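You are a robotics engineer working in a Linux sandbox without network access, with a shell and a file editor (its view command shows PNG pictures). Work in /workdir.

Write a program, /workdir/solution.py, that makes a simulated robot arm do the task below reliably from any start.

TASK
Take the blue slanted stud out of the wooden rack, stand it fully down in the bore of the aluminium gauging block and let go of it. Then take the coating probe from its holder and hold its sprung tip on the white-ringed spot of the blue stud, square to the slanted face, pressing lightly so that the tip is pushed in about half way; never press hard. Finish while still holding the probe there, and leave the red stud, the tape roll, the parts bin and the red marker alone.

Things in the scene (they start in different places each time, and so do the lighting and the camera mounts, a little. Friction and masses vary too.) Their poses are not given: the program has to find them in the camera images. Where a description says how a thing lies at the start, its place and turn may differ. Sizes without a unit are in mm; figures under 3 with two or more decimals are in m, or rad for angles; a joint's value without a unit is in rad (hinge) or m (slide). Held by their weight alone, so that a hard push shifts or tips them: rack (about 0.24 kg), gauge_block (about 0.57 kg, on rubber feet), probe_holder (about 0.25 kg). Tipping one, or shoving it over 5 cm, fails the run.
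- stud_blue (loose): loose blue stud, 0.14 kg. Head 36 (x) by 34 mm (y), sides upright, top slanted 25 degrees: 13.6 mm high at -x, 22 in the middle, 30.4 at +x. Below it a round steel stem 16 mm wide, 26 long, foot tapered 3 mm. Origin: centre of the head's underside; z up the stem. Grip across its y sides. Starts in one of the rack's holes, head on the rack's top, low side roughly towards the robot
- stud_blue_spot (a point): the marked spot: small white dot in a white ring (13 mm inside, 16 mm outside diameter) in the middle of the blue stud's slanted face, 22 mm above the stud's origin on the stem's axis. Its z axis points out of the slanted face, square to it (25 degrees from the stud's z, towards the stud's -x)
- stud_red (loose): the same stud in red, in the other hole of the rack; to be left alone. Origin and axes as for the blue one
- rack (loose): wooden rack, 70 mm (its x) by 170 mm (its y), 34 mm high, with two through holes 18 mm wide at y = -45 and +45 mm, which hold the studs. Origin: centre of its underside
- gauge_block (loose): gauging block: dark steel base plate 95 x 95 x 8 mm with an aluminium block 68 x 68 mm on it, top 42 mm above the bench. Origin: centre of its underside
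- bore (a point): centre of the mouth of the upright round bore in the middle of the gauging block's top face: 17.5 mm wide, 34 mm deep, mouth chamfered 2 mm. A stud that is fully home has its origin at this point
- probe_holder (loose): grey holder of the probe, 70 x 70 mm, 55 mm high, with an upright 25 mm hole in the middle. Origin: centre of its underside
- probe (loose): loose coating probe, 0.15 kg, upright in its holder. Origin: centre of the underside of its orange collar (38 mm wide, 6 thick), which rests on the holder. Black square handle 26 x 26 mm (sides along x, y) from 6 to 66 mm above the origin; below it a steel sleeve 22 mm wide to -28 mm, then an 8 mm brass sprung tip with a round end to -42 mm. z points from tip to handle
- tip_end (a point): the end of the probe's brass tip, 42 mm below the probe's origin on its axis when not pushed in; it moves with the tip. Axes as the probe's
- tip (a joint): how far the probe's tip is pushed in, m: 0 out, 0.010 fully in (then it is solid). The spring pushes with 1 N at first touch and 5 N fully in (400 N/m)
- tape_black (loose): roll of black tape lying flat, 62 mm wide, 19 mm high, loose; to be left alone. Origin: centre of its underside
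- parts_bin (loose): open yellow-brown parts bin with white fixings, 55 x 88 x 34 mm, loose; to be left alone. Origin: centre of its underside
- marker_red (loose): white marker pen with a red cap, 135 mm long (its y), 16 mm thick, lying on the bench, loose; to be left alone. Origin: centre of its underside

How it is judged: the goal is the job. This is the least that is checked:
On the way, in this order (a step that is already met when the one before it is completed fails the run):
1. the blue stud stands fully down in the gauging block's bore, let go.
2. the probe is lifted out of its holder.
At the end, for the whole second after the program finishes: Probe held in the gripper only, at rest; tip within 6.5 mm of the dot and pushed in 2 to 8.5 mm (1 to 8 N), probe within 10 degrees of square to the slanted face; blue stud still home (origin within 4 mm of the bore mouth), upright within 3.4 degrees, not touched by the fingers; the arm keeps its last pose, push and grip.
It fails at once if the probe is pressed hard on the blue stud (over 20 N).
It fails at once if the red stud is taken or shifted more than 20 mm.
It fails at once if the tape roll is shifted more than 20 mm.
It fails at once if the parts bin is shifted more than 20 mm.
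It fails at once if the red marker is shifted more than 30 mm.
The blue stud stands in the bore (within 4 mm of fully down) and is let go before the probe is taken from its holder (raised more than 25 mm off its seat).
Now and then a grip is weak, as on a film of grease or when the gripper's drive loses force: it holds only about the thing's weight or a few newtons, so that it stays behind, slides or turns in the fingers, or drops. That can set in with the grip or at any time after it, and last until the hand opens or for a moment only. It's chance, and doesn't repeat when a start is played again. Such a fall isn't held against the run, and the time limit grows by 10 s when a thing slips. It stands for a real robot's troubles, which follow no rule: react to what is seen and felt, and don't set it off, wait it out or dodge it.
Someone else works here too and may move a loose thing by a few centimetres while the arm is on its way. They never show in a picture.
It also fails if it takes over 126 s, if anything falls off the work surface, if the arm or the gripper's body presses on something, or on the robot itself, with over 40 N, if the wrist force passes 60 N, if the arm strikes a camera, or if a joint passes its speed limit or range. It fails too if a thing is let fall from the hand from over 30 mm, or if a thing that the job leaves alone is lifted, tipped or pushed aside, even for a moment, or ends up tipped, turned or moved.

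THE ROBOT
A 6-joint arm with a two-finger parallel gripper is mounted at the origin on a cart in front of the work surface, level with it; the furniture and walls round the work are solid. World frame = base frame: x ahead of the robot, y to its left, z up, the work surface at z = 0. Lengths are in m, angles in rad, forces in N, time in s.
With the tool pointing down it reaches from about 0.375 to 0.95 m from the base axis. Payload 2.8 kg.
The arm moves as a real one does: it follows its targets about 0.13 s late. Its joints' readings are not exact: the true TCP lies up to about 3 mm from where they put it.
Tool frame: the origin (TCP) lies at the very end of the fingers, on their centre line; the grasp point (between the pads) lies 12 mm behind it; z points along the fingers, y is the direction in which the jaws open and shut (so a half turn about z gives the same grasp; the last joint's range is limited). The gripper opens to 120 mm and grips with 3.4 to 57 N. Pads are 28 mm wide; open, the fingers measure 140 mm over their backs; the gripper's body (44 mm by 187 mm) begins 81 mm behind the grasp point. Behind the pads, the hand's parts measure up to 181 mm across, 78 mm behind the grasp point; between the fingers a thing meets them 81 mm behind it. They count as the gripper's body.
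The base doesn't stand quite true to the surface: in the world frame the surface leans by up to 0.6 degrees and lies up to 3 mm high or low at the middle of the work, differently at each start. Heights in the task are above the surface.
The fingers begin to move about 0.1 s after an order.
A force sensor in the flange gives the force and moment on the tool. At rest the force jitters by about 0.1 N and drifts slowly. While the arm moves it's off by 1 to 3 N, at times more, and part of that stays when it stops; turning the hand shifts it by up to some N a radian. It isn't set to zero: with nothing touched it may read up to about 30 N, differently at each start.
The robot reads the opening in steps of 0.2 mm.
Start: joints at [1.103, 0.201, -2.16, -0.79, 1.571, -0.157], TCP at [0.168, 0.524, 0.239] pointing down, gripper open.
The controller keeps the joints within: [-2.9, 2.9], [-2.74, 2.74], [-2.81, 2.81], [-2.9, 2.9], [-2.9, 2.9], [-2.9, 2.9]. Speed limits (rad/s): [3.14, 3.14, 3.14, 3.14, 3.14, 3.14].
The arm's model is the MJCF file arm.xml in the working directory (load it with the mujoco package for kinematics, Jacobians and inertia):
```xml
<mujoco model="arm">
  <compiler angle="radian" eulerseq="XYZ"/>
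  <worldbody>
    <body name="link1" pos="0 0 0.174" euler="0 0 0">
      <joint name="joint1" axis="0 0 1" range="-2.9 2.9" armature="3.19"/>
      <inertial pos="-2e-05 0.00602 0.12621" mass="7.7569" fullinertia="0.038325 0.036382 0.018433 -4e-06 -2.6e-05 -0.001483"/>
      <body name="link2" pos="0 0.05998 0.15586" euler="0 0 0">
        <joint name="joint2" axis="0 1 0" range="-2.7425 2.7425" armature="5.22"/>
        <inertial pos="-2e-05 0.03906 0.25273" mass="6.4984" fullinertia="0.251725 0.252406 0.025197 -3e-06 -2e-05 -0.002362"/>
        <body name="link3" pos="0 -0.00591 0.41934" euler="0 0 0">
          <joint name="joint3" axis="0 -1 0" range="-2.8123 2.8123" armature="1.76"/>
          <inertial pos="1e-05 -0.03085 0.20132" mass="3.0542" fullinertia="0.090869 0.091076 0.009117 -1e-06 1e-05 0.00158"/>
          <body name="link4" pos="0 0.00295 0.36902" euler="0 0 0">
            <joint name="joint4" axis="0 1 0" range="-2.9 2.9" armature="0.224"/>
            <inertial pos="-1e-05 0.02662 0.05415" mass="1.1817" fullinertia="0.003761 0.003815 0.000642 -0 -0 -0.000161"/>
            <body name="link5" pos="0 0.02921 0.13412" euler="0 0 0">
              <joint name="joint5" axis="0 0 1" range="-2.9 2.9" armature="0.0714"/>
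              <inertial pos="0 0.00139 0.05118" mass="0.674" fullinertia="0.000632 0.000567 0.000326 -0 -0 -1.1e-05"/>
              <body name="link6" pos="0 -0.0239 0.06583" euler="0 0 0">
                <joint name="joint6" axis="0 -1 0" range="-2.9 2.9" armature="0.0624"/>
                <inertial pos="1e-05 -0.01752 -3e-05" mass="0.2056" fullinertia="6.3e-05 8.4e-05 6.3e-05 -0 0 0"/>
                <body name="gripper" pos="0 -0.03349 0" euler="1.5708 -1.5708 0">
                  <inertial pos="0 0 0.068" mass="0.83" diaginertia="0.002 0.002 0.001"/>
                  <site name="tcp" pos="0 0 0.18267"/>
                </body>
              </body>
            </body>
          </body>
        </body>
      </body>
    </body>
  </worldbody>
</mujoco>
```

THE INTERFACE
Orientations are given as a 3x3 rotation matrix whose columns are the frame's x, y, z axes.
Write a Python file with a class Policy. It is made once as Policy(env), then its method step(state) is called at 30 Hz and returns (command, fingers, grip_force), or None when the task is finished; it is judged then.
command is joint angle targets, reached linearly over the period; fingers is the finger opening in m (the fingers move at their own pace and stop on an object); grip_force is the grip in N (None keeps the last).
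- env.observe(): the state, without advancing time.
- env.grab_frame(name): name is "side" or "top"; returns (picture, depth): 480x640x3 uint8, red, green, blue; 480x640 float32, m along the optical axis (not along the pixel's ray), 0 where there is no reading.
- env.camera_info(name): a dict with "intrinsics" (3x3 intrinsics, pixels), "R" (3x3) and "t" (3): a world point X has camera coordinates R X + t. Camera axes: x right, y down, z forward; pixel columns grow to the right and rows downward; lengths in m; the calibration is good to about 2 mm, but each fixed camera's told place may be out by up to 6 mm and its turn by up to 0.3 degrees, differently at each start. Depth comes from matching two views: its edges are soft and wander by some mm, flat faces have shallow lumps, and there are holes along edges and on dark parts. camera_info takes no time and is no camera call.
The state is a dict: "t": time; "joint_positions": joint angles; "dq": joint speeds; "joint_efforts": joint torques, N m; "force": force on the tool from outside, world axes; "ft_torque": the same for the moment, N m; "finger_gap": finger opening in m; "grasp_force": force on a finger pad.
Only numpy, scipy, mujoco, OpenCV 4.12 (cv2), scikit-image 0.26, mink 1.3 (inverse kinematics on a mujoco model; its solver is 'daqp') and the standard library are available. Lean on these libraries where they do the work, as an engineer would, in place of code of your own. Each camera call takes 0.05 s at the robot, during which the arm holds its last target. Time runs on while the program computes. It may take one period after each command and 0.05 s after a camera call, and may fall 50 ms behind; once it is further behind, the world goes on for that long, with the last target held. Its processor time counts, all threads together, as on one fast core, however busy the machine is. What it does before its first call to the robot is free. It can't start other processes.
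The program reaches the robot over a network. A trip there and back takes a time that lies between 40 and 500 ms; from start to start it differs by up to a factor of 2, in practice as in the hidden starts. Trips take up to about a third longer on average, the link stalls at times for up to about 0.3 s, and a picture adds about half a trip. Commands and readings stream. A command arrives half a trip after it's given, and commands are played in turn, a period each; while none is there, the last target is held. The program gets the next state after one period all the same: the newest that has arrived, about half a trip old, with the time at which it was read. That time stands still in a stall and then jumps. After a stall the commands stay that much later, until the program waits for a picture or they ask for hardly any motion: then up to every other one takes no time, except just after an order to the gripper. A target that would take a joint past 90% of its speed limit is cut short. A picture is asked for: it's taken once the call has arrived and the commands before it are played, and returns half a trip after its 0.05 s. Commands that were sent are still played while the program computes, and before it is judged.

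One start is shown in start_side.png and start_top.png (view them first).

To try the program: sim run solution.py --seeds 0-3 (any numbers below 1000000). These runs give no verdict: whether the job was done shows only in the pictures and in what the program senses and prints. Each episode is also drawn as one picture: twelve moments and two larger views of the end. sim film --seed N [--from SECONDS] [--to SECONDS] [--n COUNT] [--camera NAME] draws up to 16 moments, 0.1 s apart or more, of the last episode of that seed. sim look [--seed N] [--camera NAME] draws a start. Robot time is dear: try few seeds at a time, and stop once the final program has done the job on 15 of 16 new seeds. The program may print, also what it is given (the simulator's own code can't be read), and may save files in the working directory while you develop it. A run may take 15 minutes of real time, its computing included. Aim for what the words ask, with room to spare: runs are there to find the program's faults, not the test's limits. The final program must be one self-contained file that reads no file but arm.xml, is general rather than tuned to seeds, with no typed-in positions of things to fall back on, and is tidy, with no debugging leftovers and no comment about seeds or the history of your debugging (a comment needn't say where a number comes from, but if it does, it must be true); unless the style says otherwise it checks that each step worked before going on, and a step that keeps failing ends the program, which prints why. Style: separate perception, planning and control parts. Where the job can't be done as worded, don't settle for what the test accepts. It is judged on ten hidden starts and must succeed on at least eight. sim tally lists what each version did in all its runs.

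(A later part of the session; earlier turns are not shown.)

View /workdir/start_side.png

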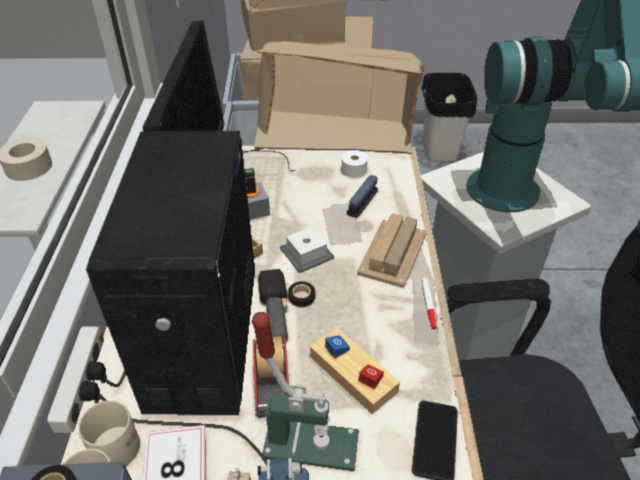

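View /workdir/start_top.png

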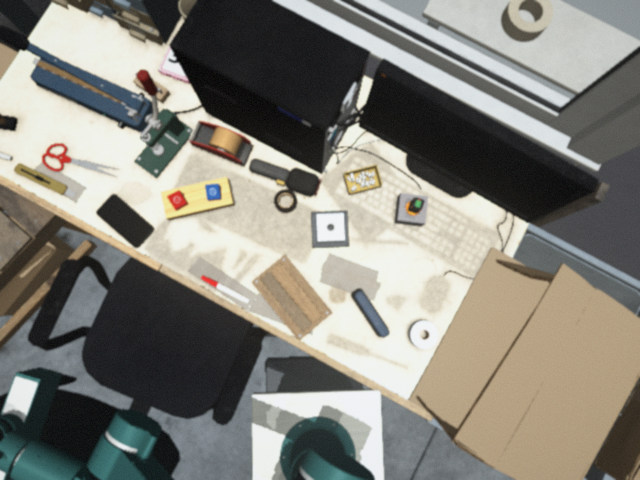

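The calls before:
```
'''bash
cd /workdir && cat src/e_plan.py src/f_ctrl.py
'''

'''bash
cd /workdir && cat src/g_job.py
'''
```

```text
# ======================================================================================
# Planning
# ======================================================================================

STUD_GRASP = shift(z=3.5 * MM) @ FLIP       # tool pose in the stud's frame
PROBE_GRASP_HEIGHT = 8.5 * MM               # fingertips just above the collar
OPENING = 0.06                              # of the empty hand

Box = namedtuple("Box", "centre half")      # in the tool frame
BODY_BOX = Box(np.array([0, 0, -0.137]), np.array([0.022, 0.094, 0.047]))
LOAD_BOX = Box(np.array([0, 0, -0.025]), np.array([0.02, 0.042, 0.065]))    # the fingers and what they carry
# The open fingers, slimmed by as much as the depth's soft edges swell the obstacles.
FINGER_BOXES = [Box(np.array([0, side * 0.031, -0.056]), np.array([0.008, 0.0, 0.045])) for side in (-1, 1)]
CORNERS = np.array(list(itertools.product((-1, 1), repeat=3)))


class Planner:
    """Chooses poses and routes that the arm can reach and that keep clear of the obstacles.

    Among candidates, a cost of 1 weighs as much as 10 mm of clearance.
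    """
    AMPLE, LEAST = 0.03, 0.005      # more clearance earns nothing; less is refused
    STAND_OFFS = ((0.1, 0), (0.14, 0), (0.18, 0), (0.06, 0.12), (0.06, -0.12), (0, 0.17), (0, -0.17),
                  (-0.06, 0.18), (0.1, 0.28), (0.1, -0.28), (0, 0.3))       # towards the robot, to its left
    STEEPEST = np.radians(58)       # of the hand, from straight down

    def __init__(self, arm, cameras):
        self.arm = arm
        self.top, self.side = cameras
        self.set_obstacles(np.full((1, 3), 10.0))

    def set_obstacles(self, points):
        self.points, self.tree = points, cKDTree(points)

    def forget(self, places, radius):
        """Drop the points of a thing that the hand is to take."""
        self.set_obstacles(self.points[cKDTree(places).query(self.points)[0] > radius])

    def furniture(self):
        """The points too high to belong to anything loose."""
        return self.points[self.points[:, 2] > 0.14]

    def in_sight(self, point):
        """Whether no obstacle stands between the side camera and the space round the point."""
        towards = unit(self.side.centre - point)
        return self.tree.query(point + np.outer(np.arange(0.1, 0.7, 0.015), towards))[0].min() > 0.025

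    def open_round(self, tool, q, point):
        """How far round the point the top camera sees past the arm with the tool at that pose."""
        centres, radii = self.arm.spheres(q)
        centres = np.vstack([centres, apply(tool, [[0, y, z] for y in np.linspace(-0.08, 0.08, 5) for z in (-0.11, -0.17)])])
        radii = np.r_[radii - 0.01, [0.025] * 10]
        return (np.linalg.norm(np.cross(centres - point, unit(self.top.centre - point)), axis=1) - radii).min()

    def box_clearance(self, tool, box):
        nearby = self.tree.query_ball_point(apply(tool, box.centre), np.linalg.norm(box.half) + self.AMPLE)
        outside = np.abs(apply(inverse(tool), self.points[nearby]) - box.centre) - box.half
        gaps = np.linalg.norm(np.maximum(outside, 0), axis=1) + np.minimum(outside.max(1), 0)
        return gaps.min(initial=self.AMPLE)

    def clearance(self, tool, q, boxes=()):
        """Room round the arm, the hand's body and the boxes with the tool at that pose, and the joint
        angles there. Nearness to the end of a joint's range counts as lack of room."""
        solved = self.arm.solve(tool, q)
        if solved is None:
            return -1.0, q
        centres, radii = self.arm.spheres(solved)
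        to_obstacles = self.tree.query(centres, distance_upper_bound=0.1)[0]
        return min(*(self.box_clearance(tool, box) for box in (BODY_BOX, *boxes)),
                   apply(tool, BODY_BOX.centre + CORNERS * BODY_BOX.half)[:, 2].min() - 0.01,
                   (np.minimum(to_obstacles, centres[:, 2] - 0.01) - radii).min(),
                   0.2 * (self.arm.spare_travel(solved) - 0.06),
                   0.1 * (abs(np.sin(solved[4])) - 0.3)), solved

    def rate(self, tools, q, boxes=()):
        """The cost of the least clearance at any of the tool poses, and of turning the hand to them."""
        cost = 0.3 * angle_between(self.arm.tool_pose(q), tools[0])
        room = self.AMPLE
        for tool in tools:
            room = min(room, self.clearance(tool, q, boxes)[0])
            if room < self.LEAST:
                return np.inf
        return cost + (self.AMPLE - room) / 0.01

    @staticmethod
    def cheapest(candidates, purpose):
        cost, choice = min(candidates, key=lambda candidate: candidate[0], default=(np.inf, None))
        trace("choose", purpose, cost, sum(c < 99 for c, _ in candidates))
        if cost == np.inf:
            raise StepFailed(f"there is no room for the hand to {purpose}")
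        return choice

    def route(self, q, goal, height):
        """Waypoints to the goal: up to the height, across (higher or by a detour if need be) and down."""
        start, options = self.arm.tool_pose(q), []
        for extra, detour in ((0, 0), (0.04, 0), (0, 0.06), (0.04, 0.06), (0, -0.06), (0.08, 0), (0.08, 0.12)):
            first, last = (shift(z=max(0.0, height + extra - pose[2, 3])) @ pose for pose in (start, goal))
            middle = blend(first, last, 0.5)
            middle[:2, 3] *= 1 - detour / np.linalg.norm(middle[:2, 3])
            room, along = self.AMPLE, q
            for (a, b), share in itertools.product(((first, middle), (middle, last)), np.linspace(1 / 6, 1, 6)):
                here, along = self.clearance(blend(a, b, share), along, [LOAD_BOX])
                room = min(room, here)
            options.append((room - 0.02 * (extra + abs(detour)), [first] + [middle] * (detour != 0) + [last, goal]))
            if room > 0.015:
                break
        room, waypoints = max(options, key=lambda option: option[0])
        trace("route", room * 1e3, len(options))
        if room < 0:
            raise StepFailed("there is no clear way to the next pose")
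        return waypoints

    def squint(self, tool):
        """Cost of a poor side view of the load: along the jaws' axis a finger hides it, and square to
        that axis its sliding cannot be told apart."""
        towards = unit((self.side.centre - tool[:3, 3]) * [1, 1, 0])
        return 6 * max(0.0, abs(abs(towards @ tool[:3, 1]) - 0.7) - 0.1)

    def stand_off(self, place, radius, height, q):
        """A tool pose in sight of the side camera that leaves the radius round a place open to the top one."""
        candidates = []
        for (back, aside), yaw in itertools.product(self.STAND_OFFS, (0.3, -1.25)):
            tool = upright([place[0] - back, place[1] + aside, height], yaw) @ FLIP
            cost = self.rate([tool], q, [LOAD_BOX])
            if cost < np.inf:
                cost += 300 * max(0.0, radius - self.open_round(tool, self.arm.solve(tool, q), place))
                cost += 4 * (not self.in_sight(tool[:3, 3]))
            candidates.append((cost + self.squint(tool) + 5 * distance(tool, self.arm.tool_pose(q)), tool))
        return self.cheapest(candidates, "stand back")

    def stud_grasp(self, stud, q):
        tools = [stud @ turn(Z * half_turn) @ STUD_GRASP for half_turn in (0, np.pi)]
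        return self.cheapest([(self.rate([tool], q) + abs(yaw_of(tool)), tool) for tool in tools], "grasp the stud")

    def probe_grasp(self, probe, q):
        """Across either pair of the handle's sides, leaning about the jaws' axis if room is short."""
        candidates = []
        for quarter, lean in itertools.product(range(4), np.radians([0, -12, 12, -24, 24])):
            fingertips = shift(-0.012 * np.sin(lean), 0, PROBE_GRASP_HEIGHT + 0.014 * abs(np.sin(lean)))
            tool = probe @ turn(Z * quarter * np.pi / 2) @ fingertips @ turn(Y * lean) @ FLIP
            candidates.append((self.rate([tool, shift(z=0.08) @ tool], q) + 0.3 * abs(yaw_of(tool)) + 5 * abs(lean), tool))
        return self.cheapest(candidates, "grasp the probe")

    def awkward(self, held):
        """Whether a part held like that could not be stood upright without leaning the hand too far."""
        return -held[2, 2] < np.cos(self.STEEPEST)

    def side_grasps(self, part, pose, points, leans):
        """(tool pose, width) across the two sides of a lying part that stand most upright."""
        across = int(abs(pose[2, 1]) < abs(pose[2, 0]) + 0.1)
        for point, half_turn, lean in itertools.product(points, (0, np.pi), leans):
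            sides = turn(Z * (half_turn + (1 - across) * np.pi / 2))
            tool = pose @ shift(z=point) @ sides @ turn(Y * lean) @ FLIP @ shift(z=0.004)
            if -tool[2, 2] > np.cos(self.STEEPEST):
                yield tool, part.widths[across]

    def fallen_grasp(self, part, pose, q):
        """(tool pose, width) for a fallen part; if there is room, a grasp in which it can be stood up."""
        candidates = []
        for rank, point in enumerate(part.grasp_points):
            for tool, width in self.side_grasps(part, pose, [point], np.radians(np.arange(-180, 180, 15))):
                cost = self.rate([tool, shift(z=0.1) @ tool], q, FINGER_BOXES) + 2 * tool[2, 2] + 0.3 * abs(yaw_of(tool))
                candidates.append((cost + 0.4 * rank + 2 * self.awkward(inverse(tool) @ pose), (tool, width)))
        return self.cheapest(candidates, f"take up the {part.name} as it lies")

    def lay_down(self, part, held, places, q):
        """(the part's pose, tool pose) for laying a part flat on one of the places and grasping it anew,
        with the hand leaning half way to its axis. The hand leans the other half when it is stood up."""
        here = self.arm.tool_pose(q)[:3, 3]
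        vertices = np.vstack([solid.vertices for solid in part.shape])
        candidates = []
        for place, yaw, rest in itertools.product(sorted(places, key=lambda place: np.linalg.norm(place - here))[:36:3],
                                                  np.radians(np.arange(0, 360, 45)), part.rests[:4]):
            laid = upright(place - apply(rest, vertices)[:, 2].min() * Z, yaw) @ rest
            tool = laid @ inverse(held)
            if abs(tool[2, 1]) > 0.2 or -tool[2, 2] < np.cos(self.STEEPEST):
                continue
            anew = min((grasp[0] for grasp in self.side_grasps(part, laid, part.grasp_points[:1], np.radians([-45, 45]))),
                       key=lambda other: angle_between(tool, other))
            cost = self.rate([tool, anew, shift(z=0.1) @ tool, shift(z=0.1) @ anew], q, FINGER_BOXES)
            cost += 3 * np.linalg.norm(place - here) + 0.3 * abs(yaw_of(anew))
            candidates.append((cost + tool[2, 2], (laid, anew)))
        return self.cheapest(candidates, f"lay the {part.name} down")

    def probe_poses(self, stud, held, q, rolls):
        """(cost, probe pose) with the probe square on the spot and just touching it. A finger under the
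        leaning probe is preferred: then its weight does not twist it in the grip."""
        spot, candidates = stud @ SPOT, []
        for roll in rolls:
            probe = spot @ turn(Z * roll) @ shift(z=TIP_LENGTH)
            tool = probe @ inverse(held)
            cost = self.rate([tool, shift(*0.06 * spot[:3, 2]) @ tool], q)
            candidates.append((cost + 1.5 * abs(tool[:3, 1] @ spot[:3, 1]) + 0.3 * abs(yaw_of(tool)) - tool[2, 2] ** 2, probe))
        return candidates

    def probe_placement(self, stud, held, q):
        return self.cheapest(self.probe_poses(stud, held, q, np.radians(np.arange(0, 360, 15))), "hold the probe on the spot")

    def stud_placement(self, bore, held, q):
        """Pose of the stud in the bore, turned so that the probe can follow and the side camera can watch."""
        candidates, probe_held = [], inverse(shift(z=PROBE_GRASP_HEIGHT) @ FLIP)
        for yaw in np.radians(np.arange(0, 360, 20)):
            stud = upright(bore[:3, 3], yaw)
            tool = stud @ inverse(held)
            cost = self.rate([tool, shift(z=0.05) @ tool], q) + self.squint(tool)
            if cost < np.inf:
                level = self.arm.solve(upright(bore[:3, 3] + 0.1 * Z, 0) @ FLIP, q)
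                follow = self.probe_poses(stud, probe_held, q if level is None else level, np.arange(4) * np.pi / 2)
                faces_camera = (stud @ SPOT)[:3, 2] @ unit(self.side.centre - bore[:3, 3])
                cost += min(entry[0] for entry in follow) + 4 * max(0.0, faces_camera - 0.55)
            candidates.append((cost, stud))
        return self.cheapest(candidates, "stand the stud in the bore")


# ======================================================================================
# Control
# ======================================================================================

RATE = 30
CAMERAS = "top", "side"


Load = namedtuple("Load", "part width held")       # `held` is its pose in the tool frame


def centred(held):
    """A pose in the tool frame as the closing pads leave it: midway between them and square to them."""
    across = np.argmax(np.abs(held[1, :3]))
    axis = held[:3, across] * np.sign(held[1, across])
    squared = nudged(held, np.r_[0, 0, 0, np.cross(axis, Y)])
    squared[1, 3] = 0.0
    return squared


class Robot:
    """Motion, gripper and camera primitives: generators that yield one command per period."""
    JOINT_SPEED = 1.6

    def __init__(self, env, arm, cameras):
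        self.env, self.arm, self.cameras = env, arm, cameras
        self.history = deque(maxlen=RATE)
        self.update(env.observe())
        self.target = np.array(self.state["joint_positions"], float)
        self.opening, self.grip = self.state["finger_gap"], 25.0
        self.load = None

    def update(self, state):
        self.state = state
        self.history.append(state)

    def pose(self):
        return self.arm.tool_pose(self.target)

    def measured_pose(self):
        return self.arm.tool_pose(self.state["joint_positions"])

    def tool_for(self, pose):
        """The tool pose that puts the load (without one, the tool itself) at the pose."""
        return pose @ inverse(self.load.held) if self.load else pose

    def force(self, samples=3):
        return np.mean([state["force"] for state in list(self.history)[-samples:]], axis=0)

    def tick(self):
        yield self.target.copy(), self.opening, self.grip
        if self.load and self.state["finger_gap"] < self.load.width - 6 * MM:
            self.load = None
            raise StepFailed("what was held has slipped out of the fingers")

    def wait(self, seconds):
        for _ in range(round(seconds * RATE)):
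            yield from self.tick()

    def settle(self):
        """Wait until the arm is seen to have reached its target, or to have stopped short of it."""
        for count in range(2 * RATE):
            yield from self.tick()
            still = np.abs(self.state["dq"]).max() < 0.006
            if still and (distance(self.pose(), self.measured_pose()) < 0.7 * MM or count > RATE):
                return

    def command(self, pose):
        q = self.arm.solve(pose, self.target)
        if q is None or np.abs(q - self.target).max() > 0.3:
            raise StepFailed("a pose is out of the arm's reach")
        periods = int(np.abs(q - self.target).max() * RATE / self.JOINT_SPEED) + 1
        for self.target in np.linspace(self.target, q, periods + 1)[1:]:
            yield from self.tick()

    def move(self, goal, speed=0.2):
        """A smooth straight move; `speed` is the mean speed."""
        start = self.pose()
        length, angle = distance(start, goal), angle_between(start, goal)
        if length < 0.05 * MM and angle < 1e-3:
            return
        steps = int(RATE * max(length / speed, angle / 0.9, np.sqrt(length / 0.15))) + 3
        for u in np.arange(1, steps + 1) / steps:
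            yield from self.command(blend(start, goal, u ** 3 * (10 - 15 * u + 6 * u ** 2)))

    def creep(self, goal, speed, limit, zero=None, yielding=False, await_arrival=True):
        """Move at a steady speed until the force against the motion passes the limit.

        Returns True on such a touch; the target is then drawn back to where it was felt.
        If `yielding`, the path gives way to forces from the side.
        """
        start, zero = self.pose(), self.force(6) if zero is None else zero
        length = max(distance(start, goal), 1e-9)
        ahead = (goal[:3, 3] - start[:3, 3]) / length
        steps = int(RATE * length / speed) + 1
        given = np.zeros(3)
        for count in range(1, steps + 1 + RATE * await_arrival):
            yield from self.command(shift(*given) @ blend(start, goal, min(1.0, count / steps)))
            force = self.force(2) - zero
            if -force @ ahead > limit:
                felt = np.clip((self.measured_pose()[:3, 3] - start[:3, 3]) @ ahead / length, 0, 1)
                trace("touch", felt * length * 1e3, "of", length * 1e3, force.round(1), (given * 1e3).round(1))
                yield from self.command(shift(*given) @ blend(start, goal, felt))
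                return True
            if yielding:
                sideways = force - (force @ ahead) * ahead
                size = np.linalg.norm(sideways) + 1e-9
                given += sideways / size * np.clip(0.35 * (size - 1.2), 0, 1.2) * MM / RATE
            if count > steps and abs((goal[:3, 3] - self.measured_pose()[:3, 3]) @ ahead) < 0.7 * MM:
                break
        return False

    def open_to(self, opening):
        self.opening, self.load = opening, None
        for _ in range(2 * RATE):
            yield from self.tick()
            if abs(self.state["finger_gap"] - opening) < 2 * MM:
                return

    def close_on(self, width):
        """Close gently on a thing of that width and make sure that it is there."""
        zero, jaw = self.force(6), self.pose()[:3, 1]
        while self.opening > width - 4 * MM:
            self.opening -= (0.05 if self.opening > width + 8 * MM else 0.025) / RATE
            yield from self.tick()
            if self.state["finger_gap"] > width + 8 * MM and abs((self.force(2) - zero) @ jaw) > 2.5:
                raise StepFailed("one finger met something early")
        self.opening = 0.0
        for count in range(2 * RATE):
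            yield from self.tick()
            gaps = [state["finger_gap"] for state in list(self.history)[-8:]]
            if np.ptp(gaps) < 0.3 * MM and (self.state["grasp_force"] > 0.7 * self.grip or count > RATE):
                break
        gap, squeeze = self.state["finger_gap"], self.state["grasp_force"]
        trace("closed", gap * 1e3, squeeze, (self.force() - zero).round(1))
        if not -2 * MM < gap - width < 3.5 * MM:
            raise StepFailed(f"the fingers closed to {gap / MM:.0f} mm, not {width / MM:.0f} mm")
        if squeeze < 0.7 * self.grip:
            raise StepFailed(f"the fingers squeeze with only {squeeze:.0f} N")

    def look(self, names):
        """Views from the named cameras, taken at rest."""
        yield from self.settle()
        frames = [self.env.grab_frame(name) for name in names]
        self.update(self.env.observe())
        tool, gap = self.measured_pose(), self.state["finger_gap"]
        load = [solid.screen_at(FLIP @ self.load.held) for solid in self.load.part.shape] if self.load else []
        record(names, frames, self.state)
        trace("look", self.state["t"])
        return [View(self.cameras[name], *frame, tool, gap, load) for name, frame in zip(names, frames)]


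def record(*items):
    pass
```

```text
class Job:
    """The task, step by step. Each step checks its result and raises StepFailed if it is wrong."""
    TRIES = 4
    STUD_CARRY, PROBE_CARRY = 0.13, 0.17    # tool heights that clear the things even with a load that has slid
    PUSH, PUSH_FORCE = 5 * MM, 3.0          # half the tip's travel
    SPRING = 400.0

    def __init__(self, env):
        self.arm = Arm()
        self.perception = Perception([env.camera_info(name) for name in CAMERAS], self.arm)
        self.planner = Planner(self.arm, self.perception.cameras)
        self.robot = Robot(env, self.arm, dict(zip(CAMERAS, self.perception.cameras)))

    def run(self):
        for step in (self.survey, self.calibrate, self.seat_stud, self.probe_stud):
            yield from self.keep_trying(step)
        self.report("done; the probe is on the spot")

    def keep_trying(self, step):
        for attempt in range(1, self.TRIES + 1):
            try:
                return (yield from step(again=attempt > 1))
            except StepFailed as failure:
                if attempt == self.TRIES:
                    raise StepFailed(f"{step.__name__} failed {attempt} times; the last time, {failure}")
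                self.report(f"{failure}; trying again")
                yield from self.robot.wait(0.2)

    def report(self, text):
        print(f"{self.robot.state['t']:.0f} s: {text}")

    # ---- moving and looking

    def go(self, goal, height):
        for waypoint in self.planner.route(self.robot.target, goal, height):
            yield from self.robot.move(waypoint, 0.11 if self.robot.load else 0.22)

    def observe(self):
        views = yield from self.robot.look(CAMERAS)
        self.perception.calibrate_on_hand(views, self.robot.state["joint_positions"])
        return views

    def look_from_afar(self, pose, height, radius=0.03):
        """Stand off from a place and take views of it that the hand does not block."""
        yield from self.go(self.planner.stand_off(pose[:3, 3], radius, height, self.robot.target), height)
        return (yield from self.observe())

    def relocate(self, thing, height):
        """Find a standing thing anew, and check the load on the way; returns how far the thing had moved."""
        before = self.perception.pose_of(thing)
        views = yield from self.look_from_afar(before, height)
        if not (self.perception.track(views, thing) or self.perception.find(views, thing)):
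            raise StepFailed(f"the {thing.name} is not to be seen")
        self.check_load(views[1])
        return distance(before, self.perception.pose_of(thing))

    def check_load(self, view):
        """Bring the load's pose in the hand up to date. True if it has slipped, None if it does not show."""
        load = self.robot.load
        if not load:
            return False
        held = self.perception.in_hand(view, load.part, load.held)
        if held is None:
            return None
        slipped = held is not load.held
        if slipped:
            self.report(f"the {load.part.name} has slipped in the fingers")
            self.robot.load = load._replace(held=held)
        return slipped

    def close_in(self, thing, plan, offset, height):
        """Bring the load or the empty tool to plan(the thing's pose), short of it by the offset (in the
        thing's frame). Follows the thing if someone has moved it, and the load if it has slipped.

        Returns the thing's pose, the planned pose and whether the last views confirmed the thing.
        """
        looked = steady = False
        if not self.planner.in_sight(self.perception.pose_of(thing)[:3, 3] + 0.02 * Z):
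            yield from self.relocate(thing, height)
            looked = True
        for _ in range(self.TRIES):
            pose = self.perception.pose_of(thing)
            relative = inverse(pose) @ plan(pose)
            yield from self.go(self.robot.tool_for(pose @ shift(*offset) @ relative), height)
            views = yield from self.observe()
            pose = self.perception.pose_of(thing)
            confirmed, slipped = self.perception.still_at(views, thing, pose), self.check_load(views[1])
            moved = confirmed is False and not steady
            if moved or (None in (confirmed, slipped) and not looked):
                self.report(f"the {thing.name} " + ("seems to have moved" if moved else "is hidden") + "; looking again")
                steady, looked = (yield from self.relocate(thing, height)) < 3 * MM, True
            elif not slipped:
                return pose, pose @ relative, confirmed
        raise StepFailed(f"the {thing.name} or the load does not stay in one place")

    def survey(self, again):
        views = yield from self.robot.look(CAMERAS)
        things = RACKED_STUD, GAUGE_BLOCK, SEATED_PROBE
        for thing in things:
            if not self.perception.find(views, thing):
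                raise StepFailed(f"the {thing.name} is not to be seen")
        self.perception.calibrate_on_things(views, things)
        self.planner.set_obstacles(self.perception.obstacles(views, self.robot.target))

    def calibrate(self, again):
        """Show the hand to both cameras, well above the height at which it will work."""
        self.robot.opening = OPENING
        views = yield from self.look_from_afar(self.perception.pose_of(RACKED_STUD), 0.18 if again else 0.23)
        if {camera for camera, _, _ in self.perception.calibration.hand_sightings} != set(self.perception.cameras):
            raise StepFailed("a camera does not see the hand")
        for thing in (RACKED_STUD, GAUGE_BLOCK, SEATED_PROBE):
            self.perception.track(views, thing)

    # ---- picking up

    def grasp(self, part, pose, tool, width, stages):
        """Go straight down to the tool pose, in stages of (height left, speed), and close on the part."""
        robot = self.robot
        zero, opening = robot.force(8), robot.opening
        for above, speed in stages:
            if (yield from robot.creep(shift(z=above) @ tool, speed, 6, zero, await_arrival=above == 0)):
                raise StepFailed(f"the fingers met something on their way down to the {part.name}")
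        yield from robot.settle()
        try:
            yield from robot.close_on(width)
        except StepFailed:
            yield from robot.open_to(opening)
            raise
        robot.load = Load(part, width, centred(inverse(robot.measured_pose()) @ pose))

    def pull_out(self, thing, part, plan, top, height):
        """Take a part whose top is `top` above its origin out of its hole, and lift the tool to the height."""
        robot = self.robot
        robot.opening = OPENING
        pose, tool, confirmed = yield from self.close_in(thing, lambda at: plan(at, robot.target), 0.08 * Z, height)
        level = top - (tool[2, 3] - pose[2, 3])        # height left when the fingers could land on the part
        yield from robot.move(shift(z=level + 0.006) @ tool, 0.06)
        try:
            yield from self.grasp(part, pose, tool, part.widths[1],
                                  ((level - 0.004, 0.025 if confirmed else 0.006), (0.006, 0.04), (0, 0.012)))
            yield from robot.move(shift(z=0.016) @ tool, 0.025)
            view, = yield from robot.look(["side"])
            sag = self.perception.sag_in_hand(view, part.shape, robot.load.held)
            if sag or robot.state["grasp_force"] < 0.7 * robot.grip:
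                yield from robot.creep(shift(z=sag + 0.003) @ tool, 0.012, 4)
                raise StepFailed(f"the grip on the {part.name} is weak")
        except StepFailed:
            yield from robot.open_to(OPENING)
            yield from robot.move(shift(z=level + 0.015) @ tool, 0.06)
            raise
        self.planner.forget([pose[:3, 3] + top * Z, pose[:3, 3] + top / 2 * Z], 0.03)
        yield from robot.move(shift(z=height - tool[2, 3]) @ tool, 0.06)

    def regain(self, part, *things):
        """After a failed try, look for a part. If it is standing as one of the things (the first is how it
        started), return that thing. If it has fallen, pick it up and return None."""
        robot, perception = self.robot, self.perception
        lost_at = shift(*robot.pose()[:2, 3], 0.02)
        yield from robot.move(shift(z=max(0.0, self.STUD_CARRY - robot.pose()[2, 3])) @ robot.pose())
        robot.opening = OPENING
        at_start = perception.last_seen[things[0].name][0]
        for place, radius in ((lost_at, 0.04 if distance(lost_at, at_start) < 0.05 else 0.12), (at_start, 0.12)):
            views = yield from self.look_from_afar(place, self.PROBE_CARRY, radius)
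            for thing in things:
                if perception.track(views, thing) and perception.stands_well(views, thing):
                    return thing
            pose = perception.find_fallen(views, part)
            if pose is not None:
                return (yield from self.pick_up_fallen(part, pose, views))
        raise StepFailed(f"the {part.name} is not to be seen")

    def pick_up_fallen(self, part, pose, views):
        robot, planner = self.robot, self.planner
        self.report(f"the {part.name} has fallen; picking it up")
        planner.set_obstacles(np.vstack([self.perception.obstacles(views, robot.target), planner.furniture()]))
        planner.forget(apply(pose, np.outer(np.linspace(*part.span, 8), Z)), 0.026)
        tool, width = planner.fallen_grasp(part, pose, robot.target)
        robot.opening = width + 0.018
        yield from self.go(shift(z=0.05) @ tool, self.STUD_CARRY)
        yield from robot.settle()
        yield from self.grasp(part, pose, tool, width, ((0.02, 0.02), (0, 0.008)))
        yield from robot.move(shift(z=0.08) @ tool, 0.06)

    def regrip_if_awkward(self):
        """If the load cannot be stood upright as it is held, lay it on the bare surface and grasp it anew."""
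        robot = self.robot
        part, width, held = robot.load
        if not self.planner.awkward(held):
            return
        places = self.perception.free_places(*(yield from robot.look(["top"])))
        laid, tool = self.planner.lay_down(part, held, places, robot.target)
        yield from self.go(shift(z=0.008) @ robot.tool_for(laid), 0.1)
        yield from robot.settle()
        yield from robot.creep(shift(z=-0.01) @ robot.pose(), 0.004, 3)
        yield from robot.open_to(width + 0.018)
        yield from robot.move(shift(z=0.01) @ robot.pose())
        yield from robot.move(shift(z=0.01) @ tool)
        yield from robot.settle()
        yield from self.grasp(part, laid, tool, width, [(0, 0.008)])
        yield from robot.move(shift(z=0.08) @ tool, 0.06)

    # ---- the stud

    def seat_stud(self, again):
        robot, perception = self.robot, self.perception
        if not robot.load:
            perception.expect(SEATED_STUD, perception.pose_of(GAUGE_BLOCK))
            standing = (yield from self.regain(STUD_PART, RACKED_STUD, SEATED_STUD)) if again else RACKED_STUD
            if standing is SEATED_STUD:
                return
            if standing:
                yield from self.pull_out(RACKED_STUD, STUD_PART, self.planner.stud_grasp, 0.031, self.STUD_CARRY)
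        yield from self.regrip_if_awkward()
        stud = yield from self.insert_stud()
        perception.expect(SEATED_STUD, stud)
        views = yield from self.look_from_afar(stud, self.PROBE_CARRY)
        if not (perception.track(views, SEATED_STUD) and perception.stands_well(views, SEATED_STUD)):
            raise StepFailed("the blue stud does not stand in the bore")

    def insert_stud(self):
        """Lower the held stud into the bore and let go; returns where it was left."""
        robot = self.robot
        _, home, _ = yield from self.close_in(
            GAUGE_BLOCK, lambda bore: self.planner.stud_placement(bore, robot.load.held, robot.target),
            (STEM_LENGTH + 0.026) * Z, self.STUD_CARRY)
        yield from robot.move(robot.tool_for(shift(z=STEM_LENGTH + 0.003) @ home), 0.03)
        yield from robot.settle()
        zero = robot.force(6)
        for depth, speed, limit in ((0.010, 0.005, 10), (0.016, 0.012, 10), (0.006, 0.002, 4)):
            if (yield from robot.creep(shift(z=-depth) @ robot.pose(), speed, limit, zero, yielding=True)):
                break
        stud = robot.pose() @ robot.load.held
        trace("left", ((stud - home)[:3, 3] * 1e3).round(1))
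        if stud[2, 3] - home[2, 3] > 0.012:
            yield from robot.move(shift(z=0.025) @ robot.pose(), 0.04)
            yield from self.relocate(GAUGE_BLOCK, self.STUD_CARRY)
            raise StepFailed("the stud did not go into the bore")
        yield from robot.open_to(OPENING)
        yield from robot.move(shift(z=0.04) @ robot.pose(), 0.06)
        return stud

    # ---- the probe

    def probe_stud(self, again):
        robot = self.robot
        if not robot.load and (not again or (yield from self.regain(PROBE_PART, SEATED_PROBE))):
            yield from self.pull_out(SEATED_PROBE, PROBE_PART, self.planner.probe_grasp, HANDLE_TOP, self.PROBE_CARRY)
        yield from self.regrip_if_awkward()
        stud, touching, _ = yield from self.close_in(
            SEATED_STUD, lambda at: self.planner.probe_placement(at, robot.load.held, robot.target),
            0.05 * SPOT[:3, 2], self.PROBE_CARRY)
        try:
            yield from self.press_probe(stud, touching)
        except StepFailed:
            yield from robot.move(shift(*0.03 * touching[:3, 2]) @ robot.pose(), 0.04)
            raise

    def press_probe(self, stud, touching):
        """Push the tip in half way; the spring's force tells how far it is in."""
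        robot, normal = self.robot, touching[:3, 2]
        yield from robot.move(robot.tool_for(touching @ shift(z=0.016)), 0.05)
        self.check_load(*(yield from robot.look(["side"])))
        yield from robot.move(robot.tool_for(touching @ shift(z=0.005)), 0.03)
        yield from robot.settle()
        yield from robot.wait(0.5)
        zero, advance = robot.force(12), 0.009
        for _ in range(5):
            yield from robot.creep(shift(*-advance * normal) @ robot.pose(), 0.003, 5.5, zero)
            yield from robot.wait(0.7)
            push = (robot.force(12) - zero) @ normal
            trace("push", push, ((robot.force(12) - zero) @ touching[:3, :3]).round(2))
            if abs(push - self.PUSH_FORCE) < 0.5:
                break
            advance = np.clip(0.8 * (self.PUSH_FORCE - push) / self.SPRING, -0.003, 0.003)
        else:
            raise StepFailed(f"the tip presses with {push:.1f} N")

        views = yield from robot.look(["side"])
        if self.check_load(views[0]):
            raise StepFailed("the probe moved while pressing")
        if self.planner.in_sight(stud[:3, 3]) and self.perception.still_at(views, SEATED_STUD, stud) is False:
            raise StepFailed("the blue stud moved under the probe")
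        miss = (inverse(touching) @ robot.measured_pose() @ robot.load.held)[:3, 3] + self.PUSH * Z
        yield from robot.wait(0.3)
        push = (robot.force(9) - zero) @ normal
        trace("final push", push, "miss", (miss * 1e3).round(1))
        if np.linalg.norm(miss) > 7 * MM or abs(push - self.PUSH_FORCE) > 1.0:
            raise StepFailed(f"the probe presses with {push:.1f} N, {np.linalg.norm(miss) / MM:.0f} mm from its place")


class Policy:
    def __init__(self, env):
        self.job = Job(env)
        self.commands = self.job.run()

    def step(self, state):
        self.job.robot.update(state)
        try:
            return next(self.commands, None)
        except StepFailed as failure:
            self.job.report(f"giving up: {failure}")
            return None
```

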